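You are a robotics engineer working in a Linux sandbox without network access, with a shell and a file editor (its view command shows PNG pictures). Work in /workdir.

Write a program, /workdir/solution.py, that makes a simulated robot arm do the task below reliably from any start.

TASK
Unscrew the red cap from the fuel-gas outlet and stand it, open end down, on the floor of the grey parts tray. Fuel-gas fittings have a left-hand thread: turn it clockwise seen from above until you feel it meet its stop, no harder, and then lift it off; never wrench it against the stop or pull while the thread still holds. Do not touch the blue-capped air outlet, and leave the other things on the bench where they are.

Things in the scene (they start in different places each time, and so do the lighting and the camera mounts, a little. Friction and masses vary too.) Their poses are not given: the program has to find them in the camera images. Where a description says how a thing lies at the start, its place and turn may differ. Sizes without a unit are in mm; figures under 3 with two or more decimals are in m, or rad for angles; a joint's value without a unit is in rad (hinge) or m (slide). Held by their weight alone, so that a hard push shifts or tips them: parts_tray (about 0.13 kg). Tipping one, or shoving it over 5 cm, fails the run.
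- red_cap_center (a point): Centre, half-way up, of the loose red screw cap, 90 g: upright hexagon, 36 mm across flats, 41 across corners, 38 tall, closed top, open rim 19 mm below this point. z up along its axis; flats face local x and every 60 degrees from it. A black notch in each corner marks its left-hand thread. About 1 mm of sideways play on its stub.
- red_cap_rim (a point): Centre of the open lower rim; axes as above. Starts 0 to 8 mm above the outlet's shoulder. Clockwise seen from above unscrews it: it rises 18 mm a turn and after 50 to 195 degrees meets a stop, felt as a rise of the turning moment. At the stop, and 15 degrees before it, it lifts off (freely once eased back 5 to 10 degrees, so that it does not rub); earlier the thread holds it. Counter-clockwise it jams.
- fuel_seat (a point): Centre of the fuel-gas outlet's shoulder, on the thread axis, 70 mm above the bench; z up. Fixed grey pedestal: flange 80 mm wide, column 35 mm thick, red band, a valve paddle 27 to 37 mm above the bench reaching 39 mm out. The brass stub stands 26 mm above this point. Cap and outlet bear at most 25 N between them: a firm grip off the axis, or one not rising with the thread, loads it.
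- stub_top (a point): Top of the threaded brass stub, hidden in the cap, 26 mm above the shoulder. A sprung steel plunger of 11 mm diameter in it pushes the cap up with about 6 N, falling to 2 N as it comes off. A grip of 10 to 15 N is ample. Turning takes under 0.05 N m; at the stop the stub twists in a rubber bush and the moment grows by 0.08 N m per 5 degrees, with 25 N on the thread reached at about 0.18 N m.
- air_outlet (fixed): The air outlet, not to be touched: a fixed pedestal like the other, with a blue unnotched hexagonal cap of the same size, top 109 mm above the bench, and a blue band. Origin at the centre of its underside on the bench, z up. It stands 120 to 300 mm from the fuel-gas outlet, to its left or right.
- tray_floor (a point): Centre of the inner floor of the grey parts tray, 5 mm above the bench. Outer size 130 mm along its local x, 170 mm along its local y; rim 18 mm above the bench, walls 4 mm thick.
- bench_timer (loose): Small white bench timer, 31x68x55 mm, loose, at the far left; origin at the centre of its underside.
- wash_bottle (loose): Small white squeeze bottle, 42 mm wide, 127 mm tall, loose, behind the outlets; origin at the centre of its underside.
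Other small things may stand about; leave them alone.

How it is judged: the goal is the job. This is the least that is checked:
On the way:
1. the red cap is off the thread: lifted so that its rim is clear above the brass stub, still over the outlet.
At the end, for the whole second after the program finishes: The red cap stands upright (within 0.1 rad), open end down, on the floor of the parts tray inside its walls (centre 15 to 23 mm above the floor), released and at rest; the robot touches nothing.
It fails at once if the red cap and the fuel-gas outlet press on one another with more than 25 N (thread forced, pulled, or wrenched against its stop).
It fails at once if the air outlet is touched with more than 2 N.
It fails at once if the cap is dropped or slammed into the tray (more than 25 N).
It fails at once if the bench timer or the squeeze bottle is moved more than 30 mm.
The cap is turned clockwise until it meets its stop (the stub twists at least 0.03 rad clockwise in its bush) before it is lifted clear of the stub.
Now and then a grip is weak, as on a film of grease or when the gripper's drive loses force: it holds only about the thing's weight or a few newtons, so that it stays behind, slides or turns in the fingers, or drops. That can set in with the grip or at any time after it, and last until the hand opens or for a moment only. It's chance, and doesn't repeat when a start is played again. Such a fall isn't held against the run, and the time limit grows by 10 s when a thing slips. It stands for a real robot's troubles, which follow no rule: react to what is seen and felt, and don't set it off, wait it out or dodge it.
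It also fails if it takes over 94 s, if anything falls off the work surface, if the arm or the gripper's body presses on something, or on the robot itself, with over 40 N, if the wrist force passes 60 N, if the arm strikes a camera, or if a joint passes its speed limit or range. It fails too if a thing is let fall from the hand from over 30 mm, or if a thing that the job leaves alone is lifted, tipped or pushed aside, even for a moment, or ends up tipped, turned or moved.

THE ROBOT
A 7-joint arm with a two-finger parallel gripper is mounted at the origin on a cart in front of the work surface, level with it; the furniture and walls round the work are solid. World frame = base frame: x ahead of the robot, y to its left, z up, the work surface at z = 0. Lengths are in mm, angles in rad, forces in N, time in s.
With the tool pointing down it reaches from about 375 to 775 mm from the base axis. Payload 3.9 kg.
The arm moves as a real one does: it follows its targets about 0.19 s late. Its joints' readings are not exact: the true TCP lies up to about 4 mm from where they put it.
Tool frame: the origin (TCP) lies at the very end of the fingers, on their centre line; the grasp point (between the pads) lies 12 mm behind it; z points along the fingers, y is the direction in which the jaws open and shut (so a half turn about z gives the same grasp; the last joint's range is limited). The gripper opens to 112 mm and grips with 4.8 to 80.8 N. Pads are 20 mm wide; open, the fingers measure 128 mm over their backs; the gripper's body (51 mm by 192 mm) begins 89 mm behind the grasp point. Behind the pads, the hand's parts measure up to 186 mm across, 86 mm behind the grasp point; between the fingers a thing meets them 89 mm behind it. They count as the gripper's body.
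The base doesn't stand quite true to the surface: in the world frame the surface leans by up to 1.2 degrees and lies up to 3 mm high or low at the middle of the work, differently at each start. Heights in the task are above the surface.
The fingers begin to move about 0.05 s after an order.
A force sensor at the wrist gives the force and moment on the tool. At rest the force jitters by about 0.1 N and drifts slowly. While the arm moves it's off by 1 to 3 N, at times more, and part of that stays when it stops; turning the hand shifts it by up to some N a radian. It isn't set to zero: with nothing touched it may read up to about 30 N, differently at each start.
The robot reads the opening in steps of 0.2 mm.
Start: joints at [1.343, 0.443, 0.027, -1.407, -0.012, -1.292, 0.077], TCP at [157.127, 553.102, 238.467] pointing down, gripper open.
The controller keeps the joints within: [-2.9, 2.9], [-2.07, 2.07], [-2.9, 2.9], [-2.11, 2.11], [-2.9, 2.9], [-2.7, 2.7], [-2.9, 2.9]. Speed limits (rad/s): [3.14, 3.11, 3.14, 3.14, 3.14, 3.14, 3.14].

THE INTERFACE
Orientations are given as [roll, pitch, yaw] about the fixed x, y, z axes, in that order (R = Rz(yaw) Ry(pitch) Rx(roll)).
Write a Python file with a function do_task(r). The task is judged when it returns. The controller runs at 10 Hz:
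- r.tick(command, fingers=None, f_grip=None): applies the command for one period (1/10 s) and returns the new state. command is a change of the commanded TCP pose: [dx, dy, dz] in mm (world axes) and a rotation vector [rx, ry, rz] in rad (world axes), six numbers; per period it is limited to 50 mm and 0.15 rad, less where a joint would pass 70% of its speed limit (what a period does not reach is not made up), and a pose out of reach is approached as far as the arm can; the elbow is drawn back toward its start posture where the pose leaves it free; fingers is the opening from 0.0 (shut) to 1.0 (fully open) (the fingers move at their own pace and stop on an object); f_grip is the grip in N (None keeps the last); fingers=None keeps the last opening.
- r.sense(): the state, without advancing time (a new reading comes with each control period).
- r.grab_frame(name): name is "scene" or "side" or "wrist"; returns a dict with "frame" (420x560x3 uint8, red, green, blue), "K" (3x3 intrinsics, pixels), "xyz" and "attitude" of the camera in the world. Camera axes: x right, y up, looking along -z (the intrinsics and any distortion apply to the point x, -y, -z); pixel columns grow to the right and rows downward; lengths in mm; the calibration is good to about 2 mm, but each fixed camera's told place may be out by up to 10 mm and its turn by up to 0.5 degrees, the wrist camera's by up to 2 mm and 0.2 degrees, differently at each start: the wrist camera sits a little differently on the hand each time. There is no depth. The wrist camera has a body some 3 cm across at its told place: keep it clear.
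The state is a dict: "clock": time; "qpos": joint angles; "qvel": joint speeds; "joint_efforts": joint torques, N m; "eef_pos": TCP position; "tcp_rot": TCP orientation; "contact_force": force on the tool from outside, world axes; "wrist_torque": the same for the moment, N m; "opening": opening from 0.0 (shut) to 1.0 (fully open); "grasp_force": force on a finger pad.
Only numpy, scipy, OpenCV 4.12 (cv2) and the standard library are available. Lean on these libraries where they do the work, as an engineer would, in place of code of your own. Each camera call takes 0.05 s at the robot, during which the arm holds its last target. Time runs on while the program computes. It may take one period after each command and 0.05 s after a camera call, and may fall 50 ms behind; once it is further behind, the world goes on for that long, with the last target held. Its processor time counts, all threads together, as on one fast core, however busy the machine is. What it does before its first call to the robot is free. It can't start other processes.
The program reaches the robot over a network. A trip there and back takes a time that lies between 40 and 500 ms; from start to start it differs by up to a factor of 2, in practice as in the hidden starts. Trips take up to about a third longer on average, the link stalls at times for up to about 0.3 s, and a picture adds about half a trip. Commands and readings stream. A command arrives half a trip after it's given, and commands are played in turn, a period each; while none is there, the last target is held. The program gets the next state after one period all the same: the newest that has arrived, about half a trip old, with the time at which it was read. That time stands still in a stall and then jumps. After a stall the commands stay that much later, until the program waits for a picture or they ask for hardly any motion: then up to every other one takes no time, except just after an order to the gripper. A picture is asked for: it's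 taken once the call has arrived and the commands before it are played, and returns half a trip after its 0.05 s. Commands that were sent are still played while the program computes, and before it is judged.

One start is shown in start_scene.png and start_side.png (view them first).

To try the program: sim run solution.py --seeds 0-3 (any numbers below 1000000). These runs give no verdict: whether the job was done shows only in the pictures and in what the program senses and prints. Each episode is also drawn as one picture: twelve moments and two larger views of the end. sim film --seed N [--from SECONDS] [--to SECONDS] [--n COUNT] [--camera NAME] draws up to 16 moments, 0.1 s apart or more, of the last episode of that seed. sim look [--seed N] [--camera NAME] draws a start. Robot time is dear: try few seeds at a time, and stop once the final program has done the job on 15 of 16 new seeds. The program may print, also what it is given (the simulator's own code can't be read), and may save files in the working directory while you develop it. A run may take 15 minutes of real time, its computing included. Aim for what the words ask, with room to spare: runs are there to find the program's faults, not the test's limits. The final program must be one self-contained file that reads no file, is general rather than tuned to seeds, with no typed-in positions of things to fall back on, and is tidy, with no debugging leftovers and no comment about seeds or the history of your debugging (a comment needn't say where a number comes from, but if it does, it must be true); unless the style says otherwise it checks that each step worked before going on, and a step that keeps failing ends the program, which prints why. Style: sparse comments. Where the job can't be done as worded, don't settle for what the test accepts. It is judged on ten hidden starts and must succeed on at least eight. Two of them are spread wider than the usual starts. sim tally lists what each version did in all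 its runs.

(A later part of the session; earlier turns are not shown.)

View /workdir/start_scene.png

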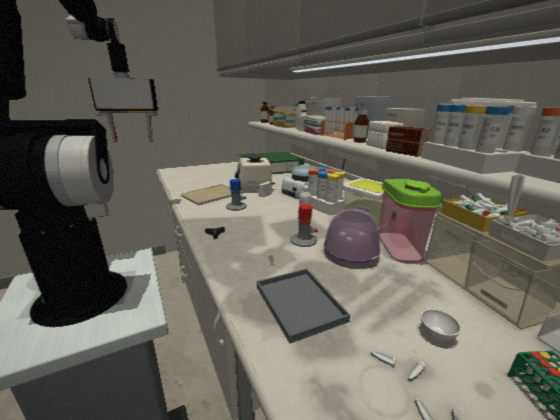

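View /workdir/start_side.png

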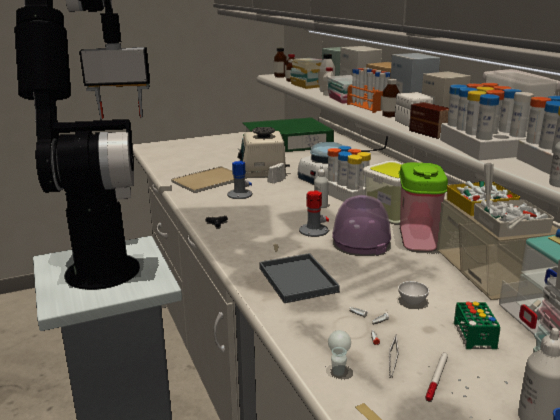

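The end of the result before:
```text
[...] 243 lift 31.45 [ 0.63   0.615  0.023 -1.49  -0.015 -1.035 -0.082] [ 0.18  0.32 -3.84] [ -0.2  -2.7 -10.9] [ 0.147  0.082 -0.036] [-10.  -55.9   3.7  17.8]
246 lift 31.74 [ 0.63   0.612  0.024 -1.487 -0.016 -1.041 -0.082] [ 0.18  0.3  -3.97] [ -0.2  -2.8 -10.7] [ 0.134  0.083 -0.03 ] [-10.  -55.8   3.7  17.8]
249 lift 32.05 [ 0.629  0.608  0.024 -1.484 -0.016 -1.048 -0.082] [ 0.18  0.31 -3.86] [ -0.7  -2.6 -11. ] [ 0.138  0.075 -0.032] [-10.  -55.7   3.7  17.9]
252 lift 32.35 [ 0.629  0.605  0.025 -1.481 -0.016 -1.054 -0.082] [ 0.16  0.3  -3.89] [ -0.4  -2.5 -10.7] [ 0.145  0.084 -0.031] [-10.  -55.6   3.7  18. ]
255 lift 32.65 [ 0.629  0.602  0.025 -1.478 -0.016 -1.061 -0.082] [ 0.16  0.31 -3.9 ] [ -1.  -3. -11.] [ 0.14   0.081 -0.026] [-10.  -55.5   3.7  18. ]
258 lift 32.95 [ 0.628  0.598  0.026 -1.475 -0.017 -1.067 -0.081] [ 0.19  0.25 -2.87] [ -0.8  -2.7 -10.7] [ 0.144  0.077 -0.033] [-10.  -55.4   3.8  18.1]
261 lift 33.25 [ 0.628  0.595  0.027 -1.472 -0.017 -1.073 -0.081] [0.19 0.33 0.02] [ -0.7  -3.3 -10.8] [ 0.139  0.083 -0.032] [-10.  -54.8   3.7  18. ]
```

```bash
cd /workdir; cat > solution.py <<'E'
"""Unscrew the red left-hand cap from the fuel-gas outlet and stand it in the parts tray.

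Lengths are in mm, angles in rad, forces in N and moments in N m.
"""
from collections import namedtuple

import cv2
import numpy as np
from scipy.ndimage import map_coordinates
from scipy.optimize import least_squares
from scipy.spatial.transform import Rotation as Rot

DEG = np.pi / 180
UP = np.array([0.0, 0.0, 1.0])

CAP_FLATS, CAP_CORNERS, CAP_HEIGHT = 36.0, 41.4, 38.0
CAP_POINTS = np.array([[CAP_CORNERS / 2 * np.cos(a), CAP_CORNERS / 2 * np.sin(a), z]
                       for z in (CAP_HEIGHT / 2, -CAP_HEIGHT / 2)
                       for a in np.arange(30, 360, 60) * DEG])
CAP_ON_OUTLET_Z = 93.0
THREAD_RISE = 18.0 / (2 * np.pi)
STOP_STIFFNESS = 0.08 / (5 * DEG)
TRAY_SIZE = np.array([130.0, 170.0])
TRAY_RIM_Z, TRAY_DEPTH = 18.0, 13.0

JAW_SPAN, APPROACH_GAP = 112.0, 62.0
GRIP, PLACING_GRIP = 13.0, 8.0
GRIP_DEPTH = 10.0  # fingertips below the cap's centre
SURVEY_Z, CARRY_Z = 240.0, 160.0
STOP_MOMENT = 0.032
TURN_STEP, TURN_LEAD = 1.0 * DEG, 3.2 * DEG

Cap = namedtuple("Cap", "centre turn")
Tray = namedtuple("Tray", "floor yaw")


class Failure(Exception):
    """The job cannot go on."""


class Retry(Exception):
    """Let go, look again and take a new grip."""


def wrap(angle, period=2 * np.pi):
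    return (angle + period / 2) % period - period / 2


def about_z(yaw):
    return Rot.from_rotvec(yaw * UP)


def bearing(vector):
    return np.arctan2(vector[1], vector[0])


def at_height(point, z):
    return np.array([point[0], point[1], z])


def apart(a, b):
    return np.hypot(a[0] - b[0], a[1] - b[1])


def reachable(point):
    return point[0] > 250 and 330 < np.hypot(point[0], point[1]) < 830


def sample(image, pixels):
    return map_coordinates(image, [pixels[..., 1], pixels[..., 0]], order=1, mode="nearest")


class View:
    """One picture with its camera geometry; shift corrects the camera's place, in its own axes."""

    def __init__(self, shot, shift=(0.0, 0.0, 0.0)):
        self.rgb = shot["frame"].astype(np.float32)
        self.K = np.asarray(shot["K"], float)
        self.axes = Rot.from_euler("xyz", shot["attitude"]).as_matrix() * [1, -1, -1]
        self.pos = np.asarray(shot["xyz"], float) + self.axes @ shift
        red, green, blue = cv2.split(self.rgb)
        self.redness = (red - np.maximum(green, blue)) / (red + 12)
        self.blueness = (blue - red) / (blue + 12)

    def project(self, points, shift=0.0):
        q = ((points - self.pos) @ self.axes - shift) @ self.K.T
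        return q[..., :2] / q[..., 2:]

    def on_plane(self, pixels, z):
        pixels = np.atleast_2d(pixels)
        rays = np.c_[pixels, np.ones(len(pixels))] @ (self.axes @ np.linalg.inv(self.K)).T
        return np.squeeze(self.pos + rays * (z - self.pos[2]) / rays[:, 2:])

    def cap_blobs(self, colour, z):
        """Places of the cap-sized patches of a colour, taken to be at height z, likeliest first."""
        mask = cv2.morphologyEx((colour > 0.5).astype(np.uint8), cv2.MORPH_CLOSE, np.ones((3, 3)))
        count, labels, stats, _ = cv2.connectedComponentsWithStats(mask)
        inset = cv2.distanceTransform(mask, cv2.DIST_L2, 5)
        found = []
        for i in range(1, count):
            left, top, width, height, area = stats[i]
            if area < 25:
                continue
            box = np.s_[top:top + height, left:left + width]
            depth = inset[box] * (labels[box] == i)
            core = np.argwhere(depth > 0.7 * depth.max()).mean(axis=0)[::-1] + (left, top)
            place = self.on_plane(core, z)
            scale = (place - self.pos) @ self.axes[:, 2] / self.K[0, 0]
            thickness = 2 * depth.max() * scale
            if reachable(place) and 14 < thickness < 60 and area * scale ** 2 < 4500:
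                found.append((abs(thickness - CAP_FLATS), place))
        return [place for _, place in sorted(found, key=lambda f: f[0])]

    def red_edge_distance(self):
        """Signed distance in pixels to the edge of the red regions, negative inside."""
        mask = (self.redness > 0.45).astype(np.uint8)
        coarse = (cv2.distanceTransform(1 - mask, cv2.DIST_L2, 5)
                  - cv2.distanceTransform(mask, cv2.DIST_L2, 5))
        fine = np.clip((0.45 - self.redness) / 0.4, -1, 1)
        return np.where(np.abs(coarse) <= 1, fine, coarse - 0.5 * np.sign(coarse))

    def tray_grey(self, bench_points):
        """Mask of grey that is cooler than the bench; colour ratios ignore shadows."""
        red, green, blue = cv2.split(np.log(cv2.GaussianBlur(self.rgb, (0, 0), 0.8) + 5))
        cool, tint = blue - (red + green) / 2, green - red
        pixels = self.project(bench_points).reshape(-1, 2)
        pixels = pixels[np.all((pixels > 0) & (pixels < cool.shape[::-1]), axis=1)]
        cool -= np.median(sample(cool, pixels))
        tint -= np.median(sample(tint, pixels))
        return ((cool > 0.045) & (cool < 0.3) & (tint > -0.05)).astype(np.uint8)


def match_tray(view, middle, reach):
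    """Best place of the tray's outline on a plan view round middle, as (score, place, yaw)."""
    cell = 4.0
    steps = [np.arange(-r, r, cell) for r in reach]
    grid = middle + np.stack(np.meshgrid(*steps, [0.0], indexing="ij"), axis=-1)[:, :, 0]
    pixels = view.project(grid).astype(np.float32)
    plan = cv2.remap(view.tray_grey(grid).astype(np.float32), pixels, None, cv2.INTER_LINEAR)
    offsets = np.moveaxis(np.mgrid[-34:35, -34:35], 0, -1) * cell
    matches = []
    for yaw in np.arange(0, 180, 5) * DEG:
        outside = (np.abs(offsets @ about_z(yaw).as_matrix()[:2, :2]) - TRAY_SIZE / 2).max(axis=-1)
        body, ring = outside < 0, (outside > 4) & (outside < 24)
        score = cv2.filter2D(plan, -1, body / body.sum() - ring / ring.sum())
        matches.append((score.max(), grid[np.unravel_index(score.argmax(), score.shape)], yaw))
    return max(matches, key=lambda m: m[0])


def measure_tray(view, guess):
    """The tray seen from above, its height taken from its apparent size; None if it is not there."""
    score, place, yaw = match_tray(view, at_height(guess, TRAY_RIM_Z), (200, 200))
    if score < 0.65:
        return None
    grey = view.tray_grey(place + np.c_[np.mgrid[-200:200:10, -200:200:10].reshape(2, -1).T, np.zeros(1600)])
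    axes = about_z(yaw).as_matrix().T
    size = []
    for i in (0, 1):
        along = np.arange(-TRAY_SIZE[i] / 2 - 14, TRAY_SIZE[i] / 2 + 14, 0.5)[:, None, None] * axes[i]
        across = np.linspace(-50, 50, 41)[:, None] * axes[1 - i]
        chords = 0.5 * sample(grey.astype(float), view.project(place + along + across)).sum(axis=0)
        size.append(np.median(chords))
    rim = view.pos + (place - view.pos) * np.clip(TRAY_SIZE.sum() / sum(size), 0.96, 1.04)
    return Tray(rim - TRAY_DEPTH * UP, yaw)


def cap_outline(view, cap, with_rim):
    """Points of the cap, in its own frame, that lie on its silhouette."""
    pixels = view.project(cap.centre + cap.turn.apply(CAP_POINTS))
    hull = cv2.convexHull(pixels.astype(np.float32), returnPoints=False).ravel()
    points = []
    for a, b in zip(hull, np.roll(hull, 1)):
        if with_rim or min(a, b) < 6:
            count = int(np.linalg.norm(pixels[a] - pixels[b]) / 3)
            points.append(np.linspace(CAP_POINTS[a], CAP_POINTS[b], count + 3)[1:-1])
    return np.vstack(points)


def fit_seated_cap(views, centre, calibrate=False):
    """Fit the upright cap on its outlet; gives (share of outline matched, cap, camera shift).

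    The rim is left out because it merges with the red band below it.
    """
    fields = [v.red_edge_distance() for v in views]
    shift_spread = 2.0 if calibrate else 0.0

    def misses(x, outlines):
        turn = about_z(x[3]).as_matrix()
        shift = shift_spread * np.array([x[4], x[5], 0.0])
        edges = [sample(f, v.project(x[:3] + o @ turn.T, shift))
                 for v, f, o in zip(views, fields, outlines)]
        return np.concatenate(edges + [x[4:], [(x[2] - centre[2]) / 6]])

    fits = []
    for yaw in (0.0, 20 * DEG, 40 * DEG):
        x = np.r_[centre, yaw, 0.0, 0.0]
        for softness in (4.0, 0.6):
            outlines = [cap_outline(v, Cap(x[:3], about_z(x[3])), False) for v in views]
            fit = least_squares(misses, x, args=(outlines,), loss="cauchy", f_scale=softness,
                                x_scale=[1, 1, 3, 0.05, 0.5, 0.5], max_nfev=25, ftol=1e-4)
            x = fit.x
        fits.append((np.mean(np.abs(fit.fun) < 1), Cap(x[:3], about_z(x[3])),
                     shift_spread * np.r_[x[4:], 0.0]))
    return max(fits, key=lambda f: f[0])


class Arm:
    """Keeps the commanded pose: a place, a yaw and a lean about the jaw axis."""

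    def __init__(self, robot):
        self.robot = robot
        self.state = robot.sense()
        self.pos = np.array(self.state["eef_pos"], float)
        self.turn = Rot.from_euler("xyz", self.state["tcp_rot"])
        self.yaw, self.lean = self.state["tcp_rot"][2], 0.0
        self.camera_shift = np.zeros(3)

    @property
    def gap(self):
        return self.state["opening"] * JAW_SPAN

    @property
    def force(self):
        return np.asarray(self.state["contact_force"])

    @property
    def moment(self):
        return self.state["wrist_torque"][2]

    @property
    def yaw_lag(self):
        return wrap(self.state["tcp_rot"][2] - self.yaw)

    @staticmethod
    def attitude(yaw, lean):
        return Rot.from_euler("xyz", [np.pi, lean, yaw])

    def step(self, shift=(0.0, 0.0, 0.0), yaw=0.0, lean=0.0, gap=None, grip=None):
        self.pos = self.pos + shift
        self.yaw += yaw
        self.lean += lean
        before, self.turn = self.turn, self.attitude(self.yaw, self.lean)
        self.state = self.robot.tick(np.r_[shift, (self.turn * before.inv()).as_rotvec()],
                                     fingers=None if gap is None else gap / JAW_SPAN, f_grip=grip)

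    def wait(self, periods):
        """Hold still for so many fresh readings and give their mean force."""
        forces = []
        while len(forces) < periods:
            clock = self.state["clock"]
            self.step()
            if self.state["clock"] > clock:
                forces.append(self.force)
        return np.mean(forces, axis=0)

    def settle(self):
        for _ in range(15):
            self.wait(1)
            if np.linalg.norm(self.state["eef_pos"] - self.pos) < 2.5 and abs(self.yaw_lag) < DEG / 2:
                self.wait(1)
                return
        raise Failure("the arm does not reach its target")

    def move(self, goal, yaw=None, lean=None, speed=40.0, watch=None):
        """Smooth straight move, bent away from the base if need be; speed is the peak per period."""
        start = np.r_[self.pos, self.yaw, self.lean]
        change = np.r_[goal, self.yaw if yaw is None else yaw, self.lean if lean is None else lean] - start
        length = np.linalg.norm(change[:3])
        periods = int(max(np.pi / 2 * max(length / speed, np.linalg.norm(change[3:]) / 0.13),
                          np.sqrt(length) / 1.6)) + 1
        inner = min(450.0, np.hypot(*start[:2]), np.hypot(*goal[:2]))
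        for phase in np.linspace(0, np.pi, periods + 1)[1:]:
            pose = start + change * (1 - np.cos(phase)) / 2
            pose[:2] *= max(1.0, inner / np.hypot(*pose[:2]))
            self.step(pose[:3] - self.pos, pose[3] - self.yaw, pose[4] - self.lean)
            if watch:
                watch()

    def creep(self, dz, lead):
        """One vertical step that keeps the target within lead of the last reading."""
        ahead = np.sign(dz) * (self.pos[2] - self.state["eef_pos"][2])
        self.step(np.sign(dz) * np.clip(lead - ahead, 0.1 * abs(dz), abs(dz)) * UP)

    def look(self, camera="wrist"):
        shot = self.robot.grab_frame(camera)
        self.state = self.robot.sense()
        return View(shot, self.camera_shift) if camera == "wrist" else View(shot)

    def look_from(self, goal, yaw=None):
        self.move(goal, yaw, 0.0)
        self.settle()
        return self.look()


class Job:
    def __init__(self, robot):
        self.arm = Arm(robot)
        self.tray = None
        self.outlet = None
        self.air_outlet = None
        self.free_yaws, self.free_forces = [], []
        self.in_hand = None
        self.grip_gap = None
        self.turned = 0.0
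        self.met_stop = False

    def run(self):
        fixed = [self.arm.look("scene"), self.arm.look("side")]
        self.find_tray(fixed)
        cap = self.find_outlets(fixed)
        for _ in range(6):
            try:
                if self.on_outlet(cap):
                    self.take_off_outlet(cap)
                else:
                    self.pick_up(cap)
                self.carry()
                self.set_down()
                trouble = "the cap does not stand in the tray"
            except Retry as retry:
                trouble = str(retry)
                print(f"{self.arm.state['clock']:.1f} s: {trouble}")
            self.let_go()
            cap = self.find_cap_again()
            if self.stands_in_tray(cap):
                return
        raise Failure(trouble)

    def on_outlet(self, cap):
        return apart(cap.centre, self.outlet) < 12 and cap.centre[2] > self.outlet[2] - 15

    def stands_in_tray(self, cap):
        offset = about_z(-self.tray.yaw).apply(cap.centre - self.tray.floor)
        return (np.all(np.abs(offset[:2]) < TRAY_SIZE / 2 - 25)
                and cap.turn.apply(UP)[2] > np.cos(0.15))

    def find_tray(self, fixed):
        guesses = [match_tray(v, np.array([540.0, 0.0, TRAY_RIM_Z / 2]), (300, 700)) for v in fixed]
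        for _, guess, _ in sorted(guesses, key=lambda g: -g[0]):
            if reachable(guess):
                view = self.arm.look_from(at_height(guess, SURVEY_Z), 0.0)
                self.tray = measure_tray(view, guess)
                if self.tray:
                    return
        raise Failure("the parts tray was not found")

    def find_outlets(self, fixed):
        for guess in [p for v in fixed for p in v.cap_blobs(v.redness, CAP_ON_OUTLET_Z)[:2]]:
            cap = self.measure_outlet(guess)
            if cap:
                self.outlet = cap.centre
                blue = [p for v in fixed for p in v.cap_blobs(v.blueness, CAP_ON_OUTLET_Z)]
                self.air_outlet = next((p for p in blue if apart(p, self.outlet) < 400), None)
                return cap
        raise Failure("the red cap was not found")

    def measure_outlet(self, guess):
        """Views half a turn apart give the cap's axis free of the camera's mounting error."""
        arm = self.arm
        views = [arm.look_from(at_height(guess, SURVEY_Z - 20), bearing(guess) - 1.5)]
        near = [p for p in views[0].cap_blobs(views[0].redness, CAP_ON_OUTLET_Z) if apart(p, guess) < 90]
        if not near:
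            return None
        match, cap, _ = fit_seated_cap(views, min(near, key=lambda p: apart(p, guess)))
        if match < 0.5 or abs(cap.centre[2] - CAP_ON_OUTLET_Z) > 25:
            return None
        hover = cap.centre + 45 * UP
        views.append(arm.look_from(hover))
        self.free_yaws, self.free_forces = [], []
        arm.move(hover, self.yaw_on_flats(cap, bearing(hover) + 1.6), watch=self.note_free_force)
        arm.settle()
        self.note_free_force()
        views.append(arm.look())
        match, cap, shift = fit_seated_cap(views, cap.centre, calibrate=True)
        if match < 0.6:
            arm.move(at_height(hover, SURVEY_Z))
            return None
        arm.camera_shift = shift
        return cap

    def note_free_force(self):
        self.free_yaws.append(self.arm.yaw + self.arm.yaw_lag)
        self.free_forces.append(self.arm.force)

    def free_force(self, yaw):
        """What the sensor reads at this yaw with nothing touched."""
        curve = np.polynomial.polynomial.polyfit(self.free_yaws, self.free_forces, 3)
        return np.polynomial.polynomial.polyval(np.clip(yaw, min(self.free_yaws), max(self.free_yaws)), curve)

    @staticmethod
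    def yaw_on_flats(cap, near):
        return near + wrap(bearing(cap.turn.apply([0, 1, 0])) - near, 60 * DEG)

    def grip(self, cap, width):
        """Close gently on the cap; gives the force read just before."""
        arm = self.arm
        arm.settle()
        unloaded = arm.wait(3)
        for gap in np.linspace(width + 10, width - 4, 6):
            arm.step(gap=gap, grip=GRIP)
        arm.step(gap=0.0)
        arm.wait(4)
        self.grip_gap = arm.gap
        if abs(arm.gap - width) > 2.0 or arm.state["grasp_force"] < GRIP / 2:
            raise Retry("the grip on the cap is poor")
        self.in_hand = Cap(arm.turn.inv().apply(cap.centre - arm.pos), arm.turn.inv() * cap.turn)
        return unloaded

    def held_cap(self):
        arm = self.arm
        return Cap(arm.state["eef_pos"] + arm.turn.apply(self.in_hand.centre), arm.turn * self.in_hand.turn)

    def check_firm(self):
        if abs(self.arm.gap - self.grip_gap) > 1.0 or self.arm.state["grasp_force"] < GRIP / 2:
            raise Retry("the grip on the cap gave way")

    def check_held(self):
        if self.arm.gap < CAP_FLATS - 6:
            raise Retry("the cap slipped out of the fingers")

    def slide(self):
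        """How far the cap has slid down in the fingers, seen by the wrist camera; None if unclear."""
        view = self.arm.look()
        cap = self.held_cap()
        outline = cap.centre + cap.turn.apply(cap_outline(view, cap, True))
        drops = np.arange(-6.0, 32.0)
        misses = np.abs(sample(view.red_edge_distance(), view.project(outline - drops[:, None, None] * UP)))
        match = np.mean(np.exp(-misses ** 2 / 4), axis=1)
        return drops[match.argmax()] if match.max() > 0.25 else None

    def take_off_outlet(self, cap):
        arm = self.arm
        yaw = self.yaw_on_flats(cap, arm.yaw if self.met_stop else max(arm.yaw, bearing(cap.centre) + 0.7))
        arm.step(gap=APPROACH_GAP)
        arm.move(at_height(cap.centre, arm.pos[2]), yaw)
        arm.move(cap.centre - GRIP_DEPTH * UP, speed=10)
        offset = self.grip(cap, CAP_FLATS) - self.free_force(arm.yaw)

        def load():
            return arm.force - self.free_force(arm.yaw) - offset

        if not self.met_stop:
            self.turn_to_stop(load)
        self.lift_off(load)

    def turn_to_stop(self, load):
        """Follow the thread clockwise until the moment rises, then ease back at once."""
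        arm = self.arm
        angles, moments = [arm.yaw], [arm.moment]
        running = arm.moment + 0.025
        while True:
            self.check_firm()
            force = load()
            if np.linalg.norm(force) > 15:
                raise Retry("the thread is being loaded")
            if arm.state["qpos"][6] > 2.75:
                raise Retry("the wrist has run out of turn")
            if self.turned > 300 * DEG:
                raise Failure("the cap meets no stop")
            give = np.clip(0.02 * (force - np.clip(force, [-2, -2, -1], [2, 2, 6])), -0.15, 0.15)
            # A bounded lead over the last reading bounds the overshoot, even when the link stalls.
            step = np.clip(TURN_LEAD - arm.yaw_lag, 0.0, TURN_STEP)
            arm.step(give + THREAD_RISE * step * UP, -step)
            self.turned += step
            angles.append(arm.yaw + arm.yaw_lag)
            moments.append(arm.moment)
            behind = np.array(angles) - angles[-1]
            recent = (behind > 4 * DEG) & (behind < 13 * DEG) & (behind < behind[0] - 2 * DEG)
            if recent.sum() >= 4:
                running = np.median(np.array(moments)[recent])
            rise = np.mean(moments[-2:]) - running
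            if rise > STOP_MOMENT:
                break
        stop_yaw = np.mean(angles[-2:]) + rise / STOP_STIFFNESS
        arm.move(arm.pos, stop_yaw + 7 * DEG, watch=lambda: moments.append(arm.moment))
        for _ in range(6):
            arm.wait(1)
            moments.append(arm.moment)
        if max(moments[len(angles) - 1:]) - np.mean(moments[-2:]) < 1.25 * STOP_MOMENT:
            raise Retry("the stop was not felt clearly")
        self.met_stop = True

    def lift_off(self, load):
        arm = self.arm
        seated = arm.pos[2]
        while arm.pos[2] < seated + 12:
            self.check_firm()
            force = load()
            if force[2] < -8:
                arm.move(at_height(arm.pos, max(seated, arm.state["eef_pos"][2] - 2)))
                self.met_stop = False
                raise Retry("the thread still holds the cap")
            if arm.pos[2] < seated + 4:
                arm.creep(0.4, 1.2)
            else:
                arm.creep(1.0, 3.0)
        arm.settle()
        slide = self.slide()
        if slide is None or slide > 5:
            arm.move(arm.pos - max(0.0, 10 - (slide or 0.0)) * UP, speed=2)
            raise Retry("the cap stayed behind on the stub")
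        arm.move(at_height(arm.pos, CARRY_Z), speed=10, watch=self.check_held)
        arm.wait(2)
        self.check_held()

    def pick_up(self, cap):
        raise Failure("the cap has fallen")

    def carry(self):
        """Carry the cap to the tray, passing in front of the air outlet rather than over it."""
        arm = self.arm
        goal = at_height(self.tray.floor, CARRY_Z)
        yaw = bearing(goal) + np.clip(arm.yaw - bearing(goal), -1.6, 1.6)
        arm.move(goal, yaw, speed=30, watch=self.check_held)

    def set_down(self):
        arm = self.arm
        standing = self.tray.floor + CAP_HEIGHT / 2 * UP - arm.turn.apply(self.in_hand.centre)
        arm.move(standing + 38 * UP, speed=20, watch=self.check_held)
        arm.settle()
        self.check_held()
        slide = self.slide()
        if slide is not None:
            arm.move(standing + min(38.0, 9 + 1.3 * max(slide, 0.0)) * UP, speed=8)
        arm.step(grip=PLACING_GRIP)
        arm.settle()
        forces = [arm.wait(2)[2]] * 12
        while arm.force[2] - np.median(forces[-12:-3]) < 2.5:
            self.check_held()
            if arm.pos[2] < standing[2] - 20:
                raise Retry("the tray's floor was not felt")
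            forces.append(arm.force[2])
            arm.creep(-0.4, 1.6)
        arm.step(0.6 * UP)

    def let_go(self):
        arm = self.arm
        arm.step(gap=APPROACH_GAP)
        for _ in range(15):
            arm.wait(1)
            if arm.gap > APPROACH_GAP - 3:
                break
        else:
            raise Failure("the gripper does not open")
        arm.move(arm.pos - arm.turn.apply(55 * UP), speed=12)
        arm.step(gap=JAW_SPAN)

    def find_cap_again(self):
        arm = self.arm
        if apart(arm.pos, self.outlet) < 30:
            view = arm.look_from(self.outlet + 60 * UP)
            match, cap, _ = fit_seated_cap([view], self.outlet + min(THREAD_RISE * self.turned, 10) * UP)
            if match > 0.6 and self.on_outlet(cap):
                return Cap(at_height(self.outlet, cap.centre[2]), cap.turn)
        view = arm.look_from(at_height(arm.pos, 120))
        match, cap, _ = fit_seated_cap([view], self.tray.floor + 19 * UP)
        if match < 0.6:
            raise Failure("the cap is lost")
        return cap


def do_task(r):
    cv2.setNumThreads(1)
    try:
        Job(r).run()
        print("The cap stands in the tray.")
    except Failure as failure:
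        print(f"Stopped: {failure}.")
E
cat > devtail.py <<'E'

import pickle,time
np.set_printoptions(precision=2,suppress=True,linewidth=200)
_L=[];_D=[];_ph=['a'];_job=[None]
def _fmt(o):
    if isinstance(o,Rot): return 'z%s y%.0f'%(o.apply(UP),bearing(o.apply([0,1,0]))/DEG)
    if isinstance(o,tuple): return '('+', '.join(map(_fmt,o))+')'
    if isinstance(o,float): return '%.2f'%o
    return str(o)
def _w(owner,name,show=True,phase=False):
    f=getattr(owner,name) if owner else globals()[name]
    def g(*a,**k):
        if owner is Job: _job[0]=a[0]
        if phase: _ph[0]=name
        n=len(_L); o=f(*a,**k); j=_job[0]; x=''
        if name in('turn_to_stop','lift_off','set_down'):
            F=np.array([l['contact_force'] for l in _L[n:]])-_L[n-1]['contact_force']; x=f'F {F.min(0)} {F.max(0)}'
        if name=='turn_to_stop':
            T=np.array([l['wrist_torque'][2] for l in _L[-26:]]); x+=' turned %.0f peak %.3f'%(j.turned/DEG,T.max()-np.median(T[:8]))
        if name=='set_down': x+=' floor err %.1f'%(j.held_cap().centre[2]-19-j.tray.floor[2])
        if show: print('%.1f'%(_L[-1]['clock'] if _L else 0),name,'' if o is None else _fmt(o),x)
        return o
    if owner: setattr(owner,name,g)
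    else: globals()[name]=g
for n in ('match_tray','measure_tray','fit_seated_cap','fit_loose_cap','open_end_contrast'):
    if n in globals(): _w(None,n)
for n in ('turn_to_stop','lift_off','set_down'): _w(Job,n,True,True)
for n in ('grip','carry','let_go','pick_up'): _w(Job,n,False,True)
_w(Job,'slide');_w(Job,'run',False)
class _R:
    def __init__(s,r): s.r=r
    def sense(s): return s.r.sense()
    def tick(s,c,**k):
        o=s.r.tick(c,**k); a=_job[0].arm; _L.append(dict(o,p=a.pos,yaw=a.yaw,ph=_ph[0])); return o
    def grab_frame(s,n):
        f=s.r.grab_frame(n); _D.append(dict(f,n=n,s=s.r.sense(),shift=_job[0].arm.camera_shift)); return f
_do=do_task
def do_task(r):
    try: _do(_R(r))
    finally:
        k=int(_D[0]['xyz'][0]*100); print('id',k)
        pickle.dump(_D,open('d/b_%d.pk'%k,'wb'));pickle.dump(_L,open('d/l_%d.pk'%k,'wb'))
E
cat > t2.py <<'E'
from solution import *
import pickle,glob,time
np.set_printoptions(precision=2,suppress=True)
for fn in sorted(glob.glob('d/a_*')):
    D=pickle.load(open(fn,'rb')); V=[View(f) for f in D]
    for v in V[:2]:
        t=time.time(); m=match_tray(v,np.array([540,0,9.]),(300,700)); print(m,v.cap_blobs(v.redness,93),v.cap_blobs(v.blueness,93),time.time()-t)
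    print(measure_tray(V[3],m[1]))
E
python3 t2.py && cat solution.py devtail.py > dev.py && sim run dev.py --seeds 3-6
```

```text
(np.float32(0.9605491), array([ 392., -280.,    9.]), np.float64(0.2617993877991494)) [array([511.18, 362.07,  93.  ])] [array([457.14,  70.77,  93.  ])] 0.13984179496765137
(np.float32(0.7802906), array([ 404., -272.,    9.]), np.float64(0.2617993877991494)) [array([523.87, 382.24,  93.  ])] [array([473.9 ,  89.48,  93.  ])] 0.13393306732177734
Tray(floor=array([ 402.36, -276.64,   -1.03]), yaw=np.float64(0.2617993877991494))
(np.float32(0.92545366), array([ 456., -240.,    9.]), np.float64(3.0543261909900767)) [array([487.85,  21.2 ,  93.  ])] [array([379.88, 282.15,  93.  ])] 0.12572956085205078
(np.float32(0.84551203), array([ 456., -256.,    9.]), np.float64(2.9670597283903604)) [array([490.93,   5.48,  93.  ])] [array([381.74, 262.13,  93.  ])] 0.12492942810058594
Tray(floor=array([ 463.4 , -236.07,    0.46]), yaw=np.float64(3.0543261909900767))
(np.float32(0.9034369), array([ 580., -304.,    9.]), np.float64(2.8797932657906435)) [array([586.55,  63.91,  93.  ])] [array([513.63, 354.36,  93.  ])] 0.12731099128723145
(np.float32(0.84003067), array([ 576., -316.,    9.]), np.float64(2.8797932657906435)) [array([581.31,  44.76,  93.  ])] [array([506.66, 320.11,  93.  ])] 0.12674784660339355
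Tray(floor=array([ 567.39, -295.13,   10.65]), yaw=np.float64(2.9670597283903604))
seed 3: ran (72.52 s, 0.42 s of it while the program computed)
  peaks (forces smoothed over 0.04 s; joint_speed as a share of its limit): {'wrist_N': 13.15, 'joint_speed': 0.54}
  printed:
    0.0 match_tray (0.92545366, [ 456. -240.    9.], 3.05) 
    0.0 match_tray (0.84551203, [ 456. -256.    9.], 2.97) 
    4.6 match_tray (0.9701111, [ 464. -236.   18.], 3.05) 
    4.6 measure_tray ([ 463.38 -235.88    0.92], 3.05) 
    7.7 fit_seated_cap (1.00, ([496.37  33.53  92.53], z[0. 0. 1.] y97), [0. 0. 0.]) 
    14.1 fit_seated_cap (0.96, ([497.1   32.1   91.67], z[0. 0. 1.] y96), [-0.47 -1.55  0.  ]) 
    28.4 turn_to_stop  F [-1.18 -8.25 -1.59] [4.15 0.69 1.73] turned 91 peak 0.046
    43.1 s: the thread still holds the cap
    44.9 fit_seated_cap (0.72, ([497.38  34.74 101.  ], z[0. 0. 1.] y134), [0. 0. 0.]) 
    48.1 s: the grip on the cap is poor
    49.9 fit_seated_cap (0.71, ([496.04  33.99  97.73], z[0. 0. 1.] y73), [0. 0. 0.]) 
    56.1 turn_to_stop  F [-2.62 -2.54 -3.83] [2.15 0.71 2.68] turned 100 peak 0.067
    58.3 slide 0.00 
    59.6 lift_off  F [-1.61 -0.77 -1.81] [2.   3.   0.46]
    63.0 slide 0.00 
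    68.9 set_down  F [-0.34 -0.8  -1.46] [1.16 1.12 3.03] floor err -1.0
    71.1 fit_seated_cap (0.95, ([ 462.63 -234.78   19.38], z[0. 0. 1.] y64), [0. 0. 0.]) 
    The cap stands in the tray.
    id 13030
seed 4: ran (46.72 s, 0.45 s of it while the program computed)
  peaks (forces smoothed over 0.04 s; joint_speed as a share of its limit): {'wrist_N': 6.67, 'joint_speed': 0.47}
  printed:
    0.0 match_tray (0.8918313, [ 472. -188.    9.], 0.26) 
    0.0 match_tray (0.8113638, [ 468. -196.    9.], 0.26) 
    4.4 match_tray (0.97319037, [ 472. -196.   18.], 0.26) 
    4.4 measure_tray ([ 472.11 -196.      5.63], 0.26) 
    7.5 fit_seated_cap (0.96, ([458.79 274.56  95.4 ], z[0. 0. 1.] y122), [0. 0. 0.]) 
    12.9 fit_seated_cap (0.93, ([459.67 274.31  95.2 ], z[0. 0. 1.] y62), [-0.55 -0.94  0.  ]) 
    29.2 turn_to_stop  F [-0.98 -0.63 -4.07] [3.76 4.42 3.63] turned 90 peak 0.062
    31.6 slide 0.00 
    33.0 lift_off  F [-1.41 -1.94 -2.62] [-0.02 -0.35 -0.32]
    37.0 slide 0.00 
    43.0 set_down  F [-0.84 -0.89 -1.97] [0.57 1.19 3.86] floor err 0.2
    45.2 fit_seated_cap (0.93, ([ 472.45 -195.3    25.57], z[0. 0. 1.] y105), [0. 0. 0.]) 
    The cap stands in the tray.
    id 14954
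seed 5: ran (9.17 s, 0.41 s of it while the program computed)
  peaks (forces smoothed over 0.04 s; joint_speed as a share of its limit): {'wrist_N': 0.95, 'joint_speed': 0.29}
  printed:
    0.0 match_tray (0.82014424, [ 464. -264.    9.], 3.05) 
    0.0 match_tray (0.43130985, [512. 284.   9.], 2.27) 
    4.9 match_tray (0.3528549, [ 360. -456.   18.], 0.00) 
    4.9 measure_tray  
    7.7 match_tray (0.46507114, [616. 296.  18.], 0.09) 
    7.7 measure_tray  
    Stopped: the parts tray was not found.
    id 14241
seed 6: ran (56.51 s, 0.45 s of it while the program computed)
  peaks (forces smoothed over 0.04 s; joint_speed as a share of its limit): {'wrist_N': 17.78, 'joint_speed': 0.49}
  printed:
    0.0 match_tray (0.87021583, [ 488. -156.    9.], 0.00) 
    0.0 match_tray (0.73103684, [ 496. -160.    9.], 0.00) 
    4.3 match_tray (0.9950623, [ 480. -168.   18.], 0.09) 
    4.3 measure_tray ([ 480.77 -167.98    8.95], 0.09) 
    7.2 fit_seated_cap (0.98, ([434.12 290.61  99.41], z[0. 0. 1.] y66), [0. 0. 0.]) 
    12.7 fit_seated_cap (0.94, ([435.86 290.22  99.07], z[0. 0. 1.] y66), [-1.09 -1.62  0.  ]) 
    34.0 turn_to_stop  F [-1.01 -4.09 -3.36] [5.61 2.44 1.26] turned 108 peak 0.070
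    36.6 slide -1.00 
    37.9 lift_off  F [-0.97 -1.34 -8.57] [ 4.34  4.47 -0.38]
    41.8 slide -2.00 
    52.6 set_down  F [-1.28 -0.58 -1.44] [1.   1.39 7.36] floor err -10.6
    55.0 fit_seated_cap (0.92, ([ 481.42 -167.49   26.57], z[0. 0. 1.] y91), [0. 0. 0.]) 
    The cap stands in the tray.
    id 15830
seed 3 drawn, picture: /workdir/pics/film_10_3.png
seed 4 drawn, picture: /workdir/pics/film_10_4.png
seed 5 drawn, picture: /workdir/pics/film_10_5.png
seed 6 drawn, picture: /workdir/pics/film_10_6.png
4 run
```

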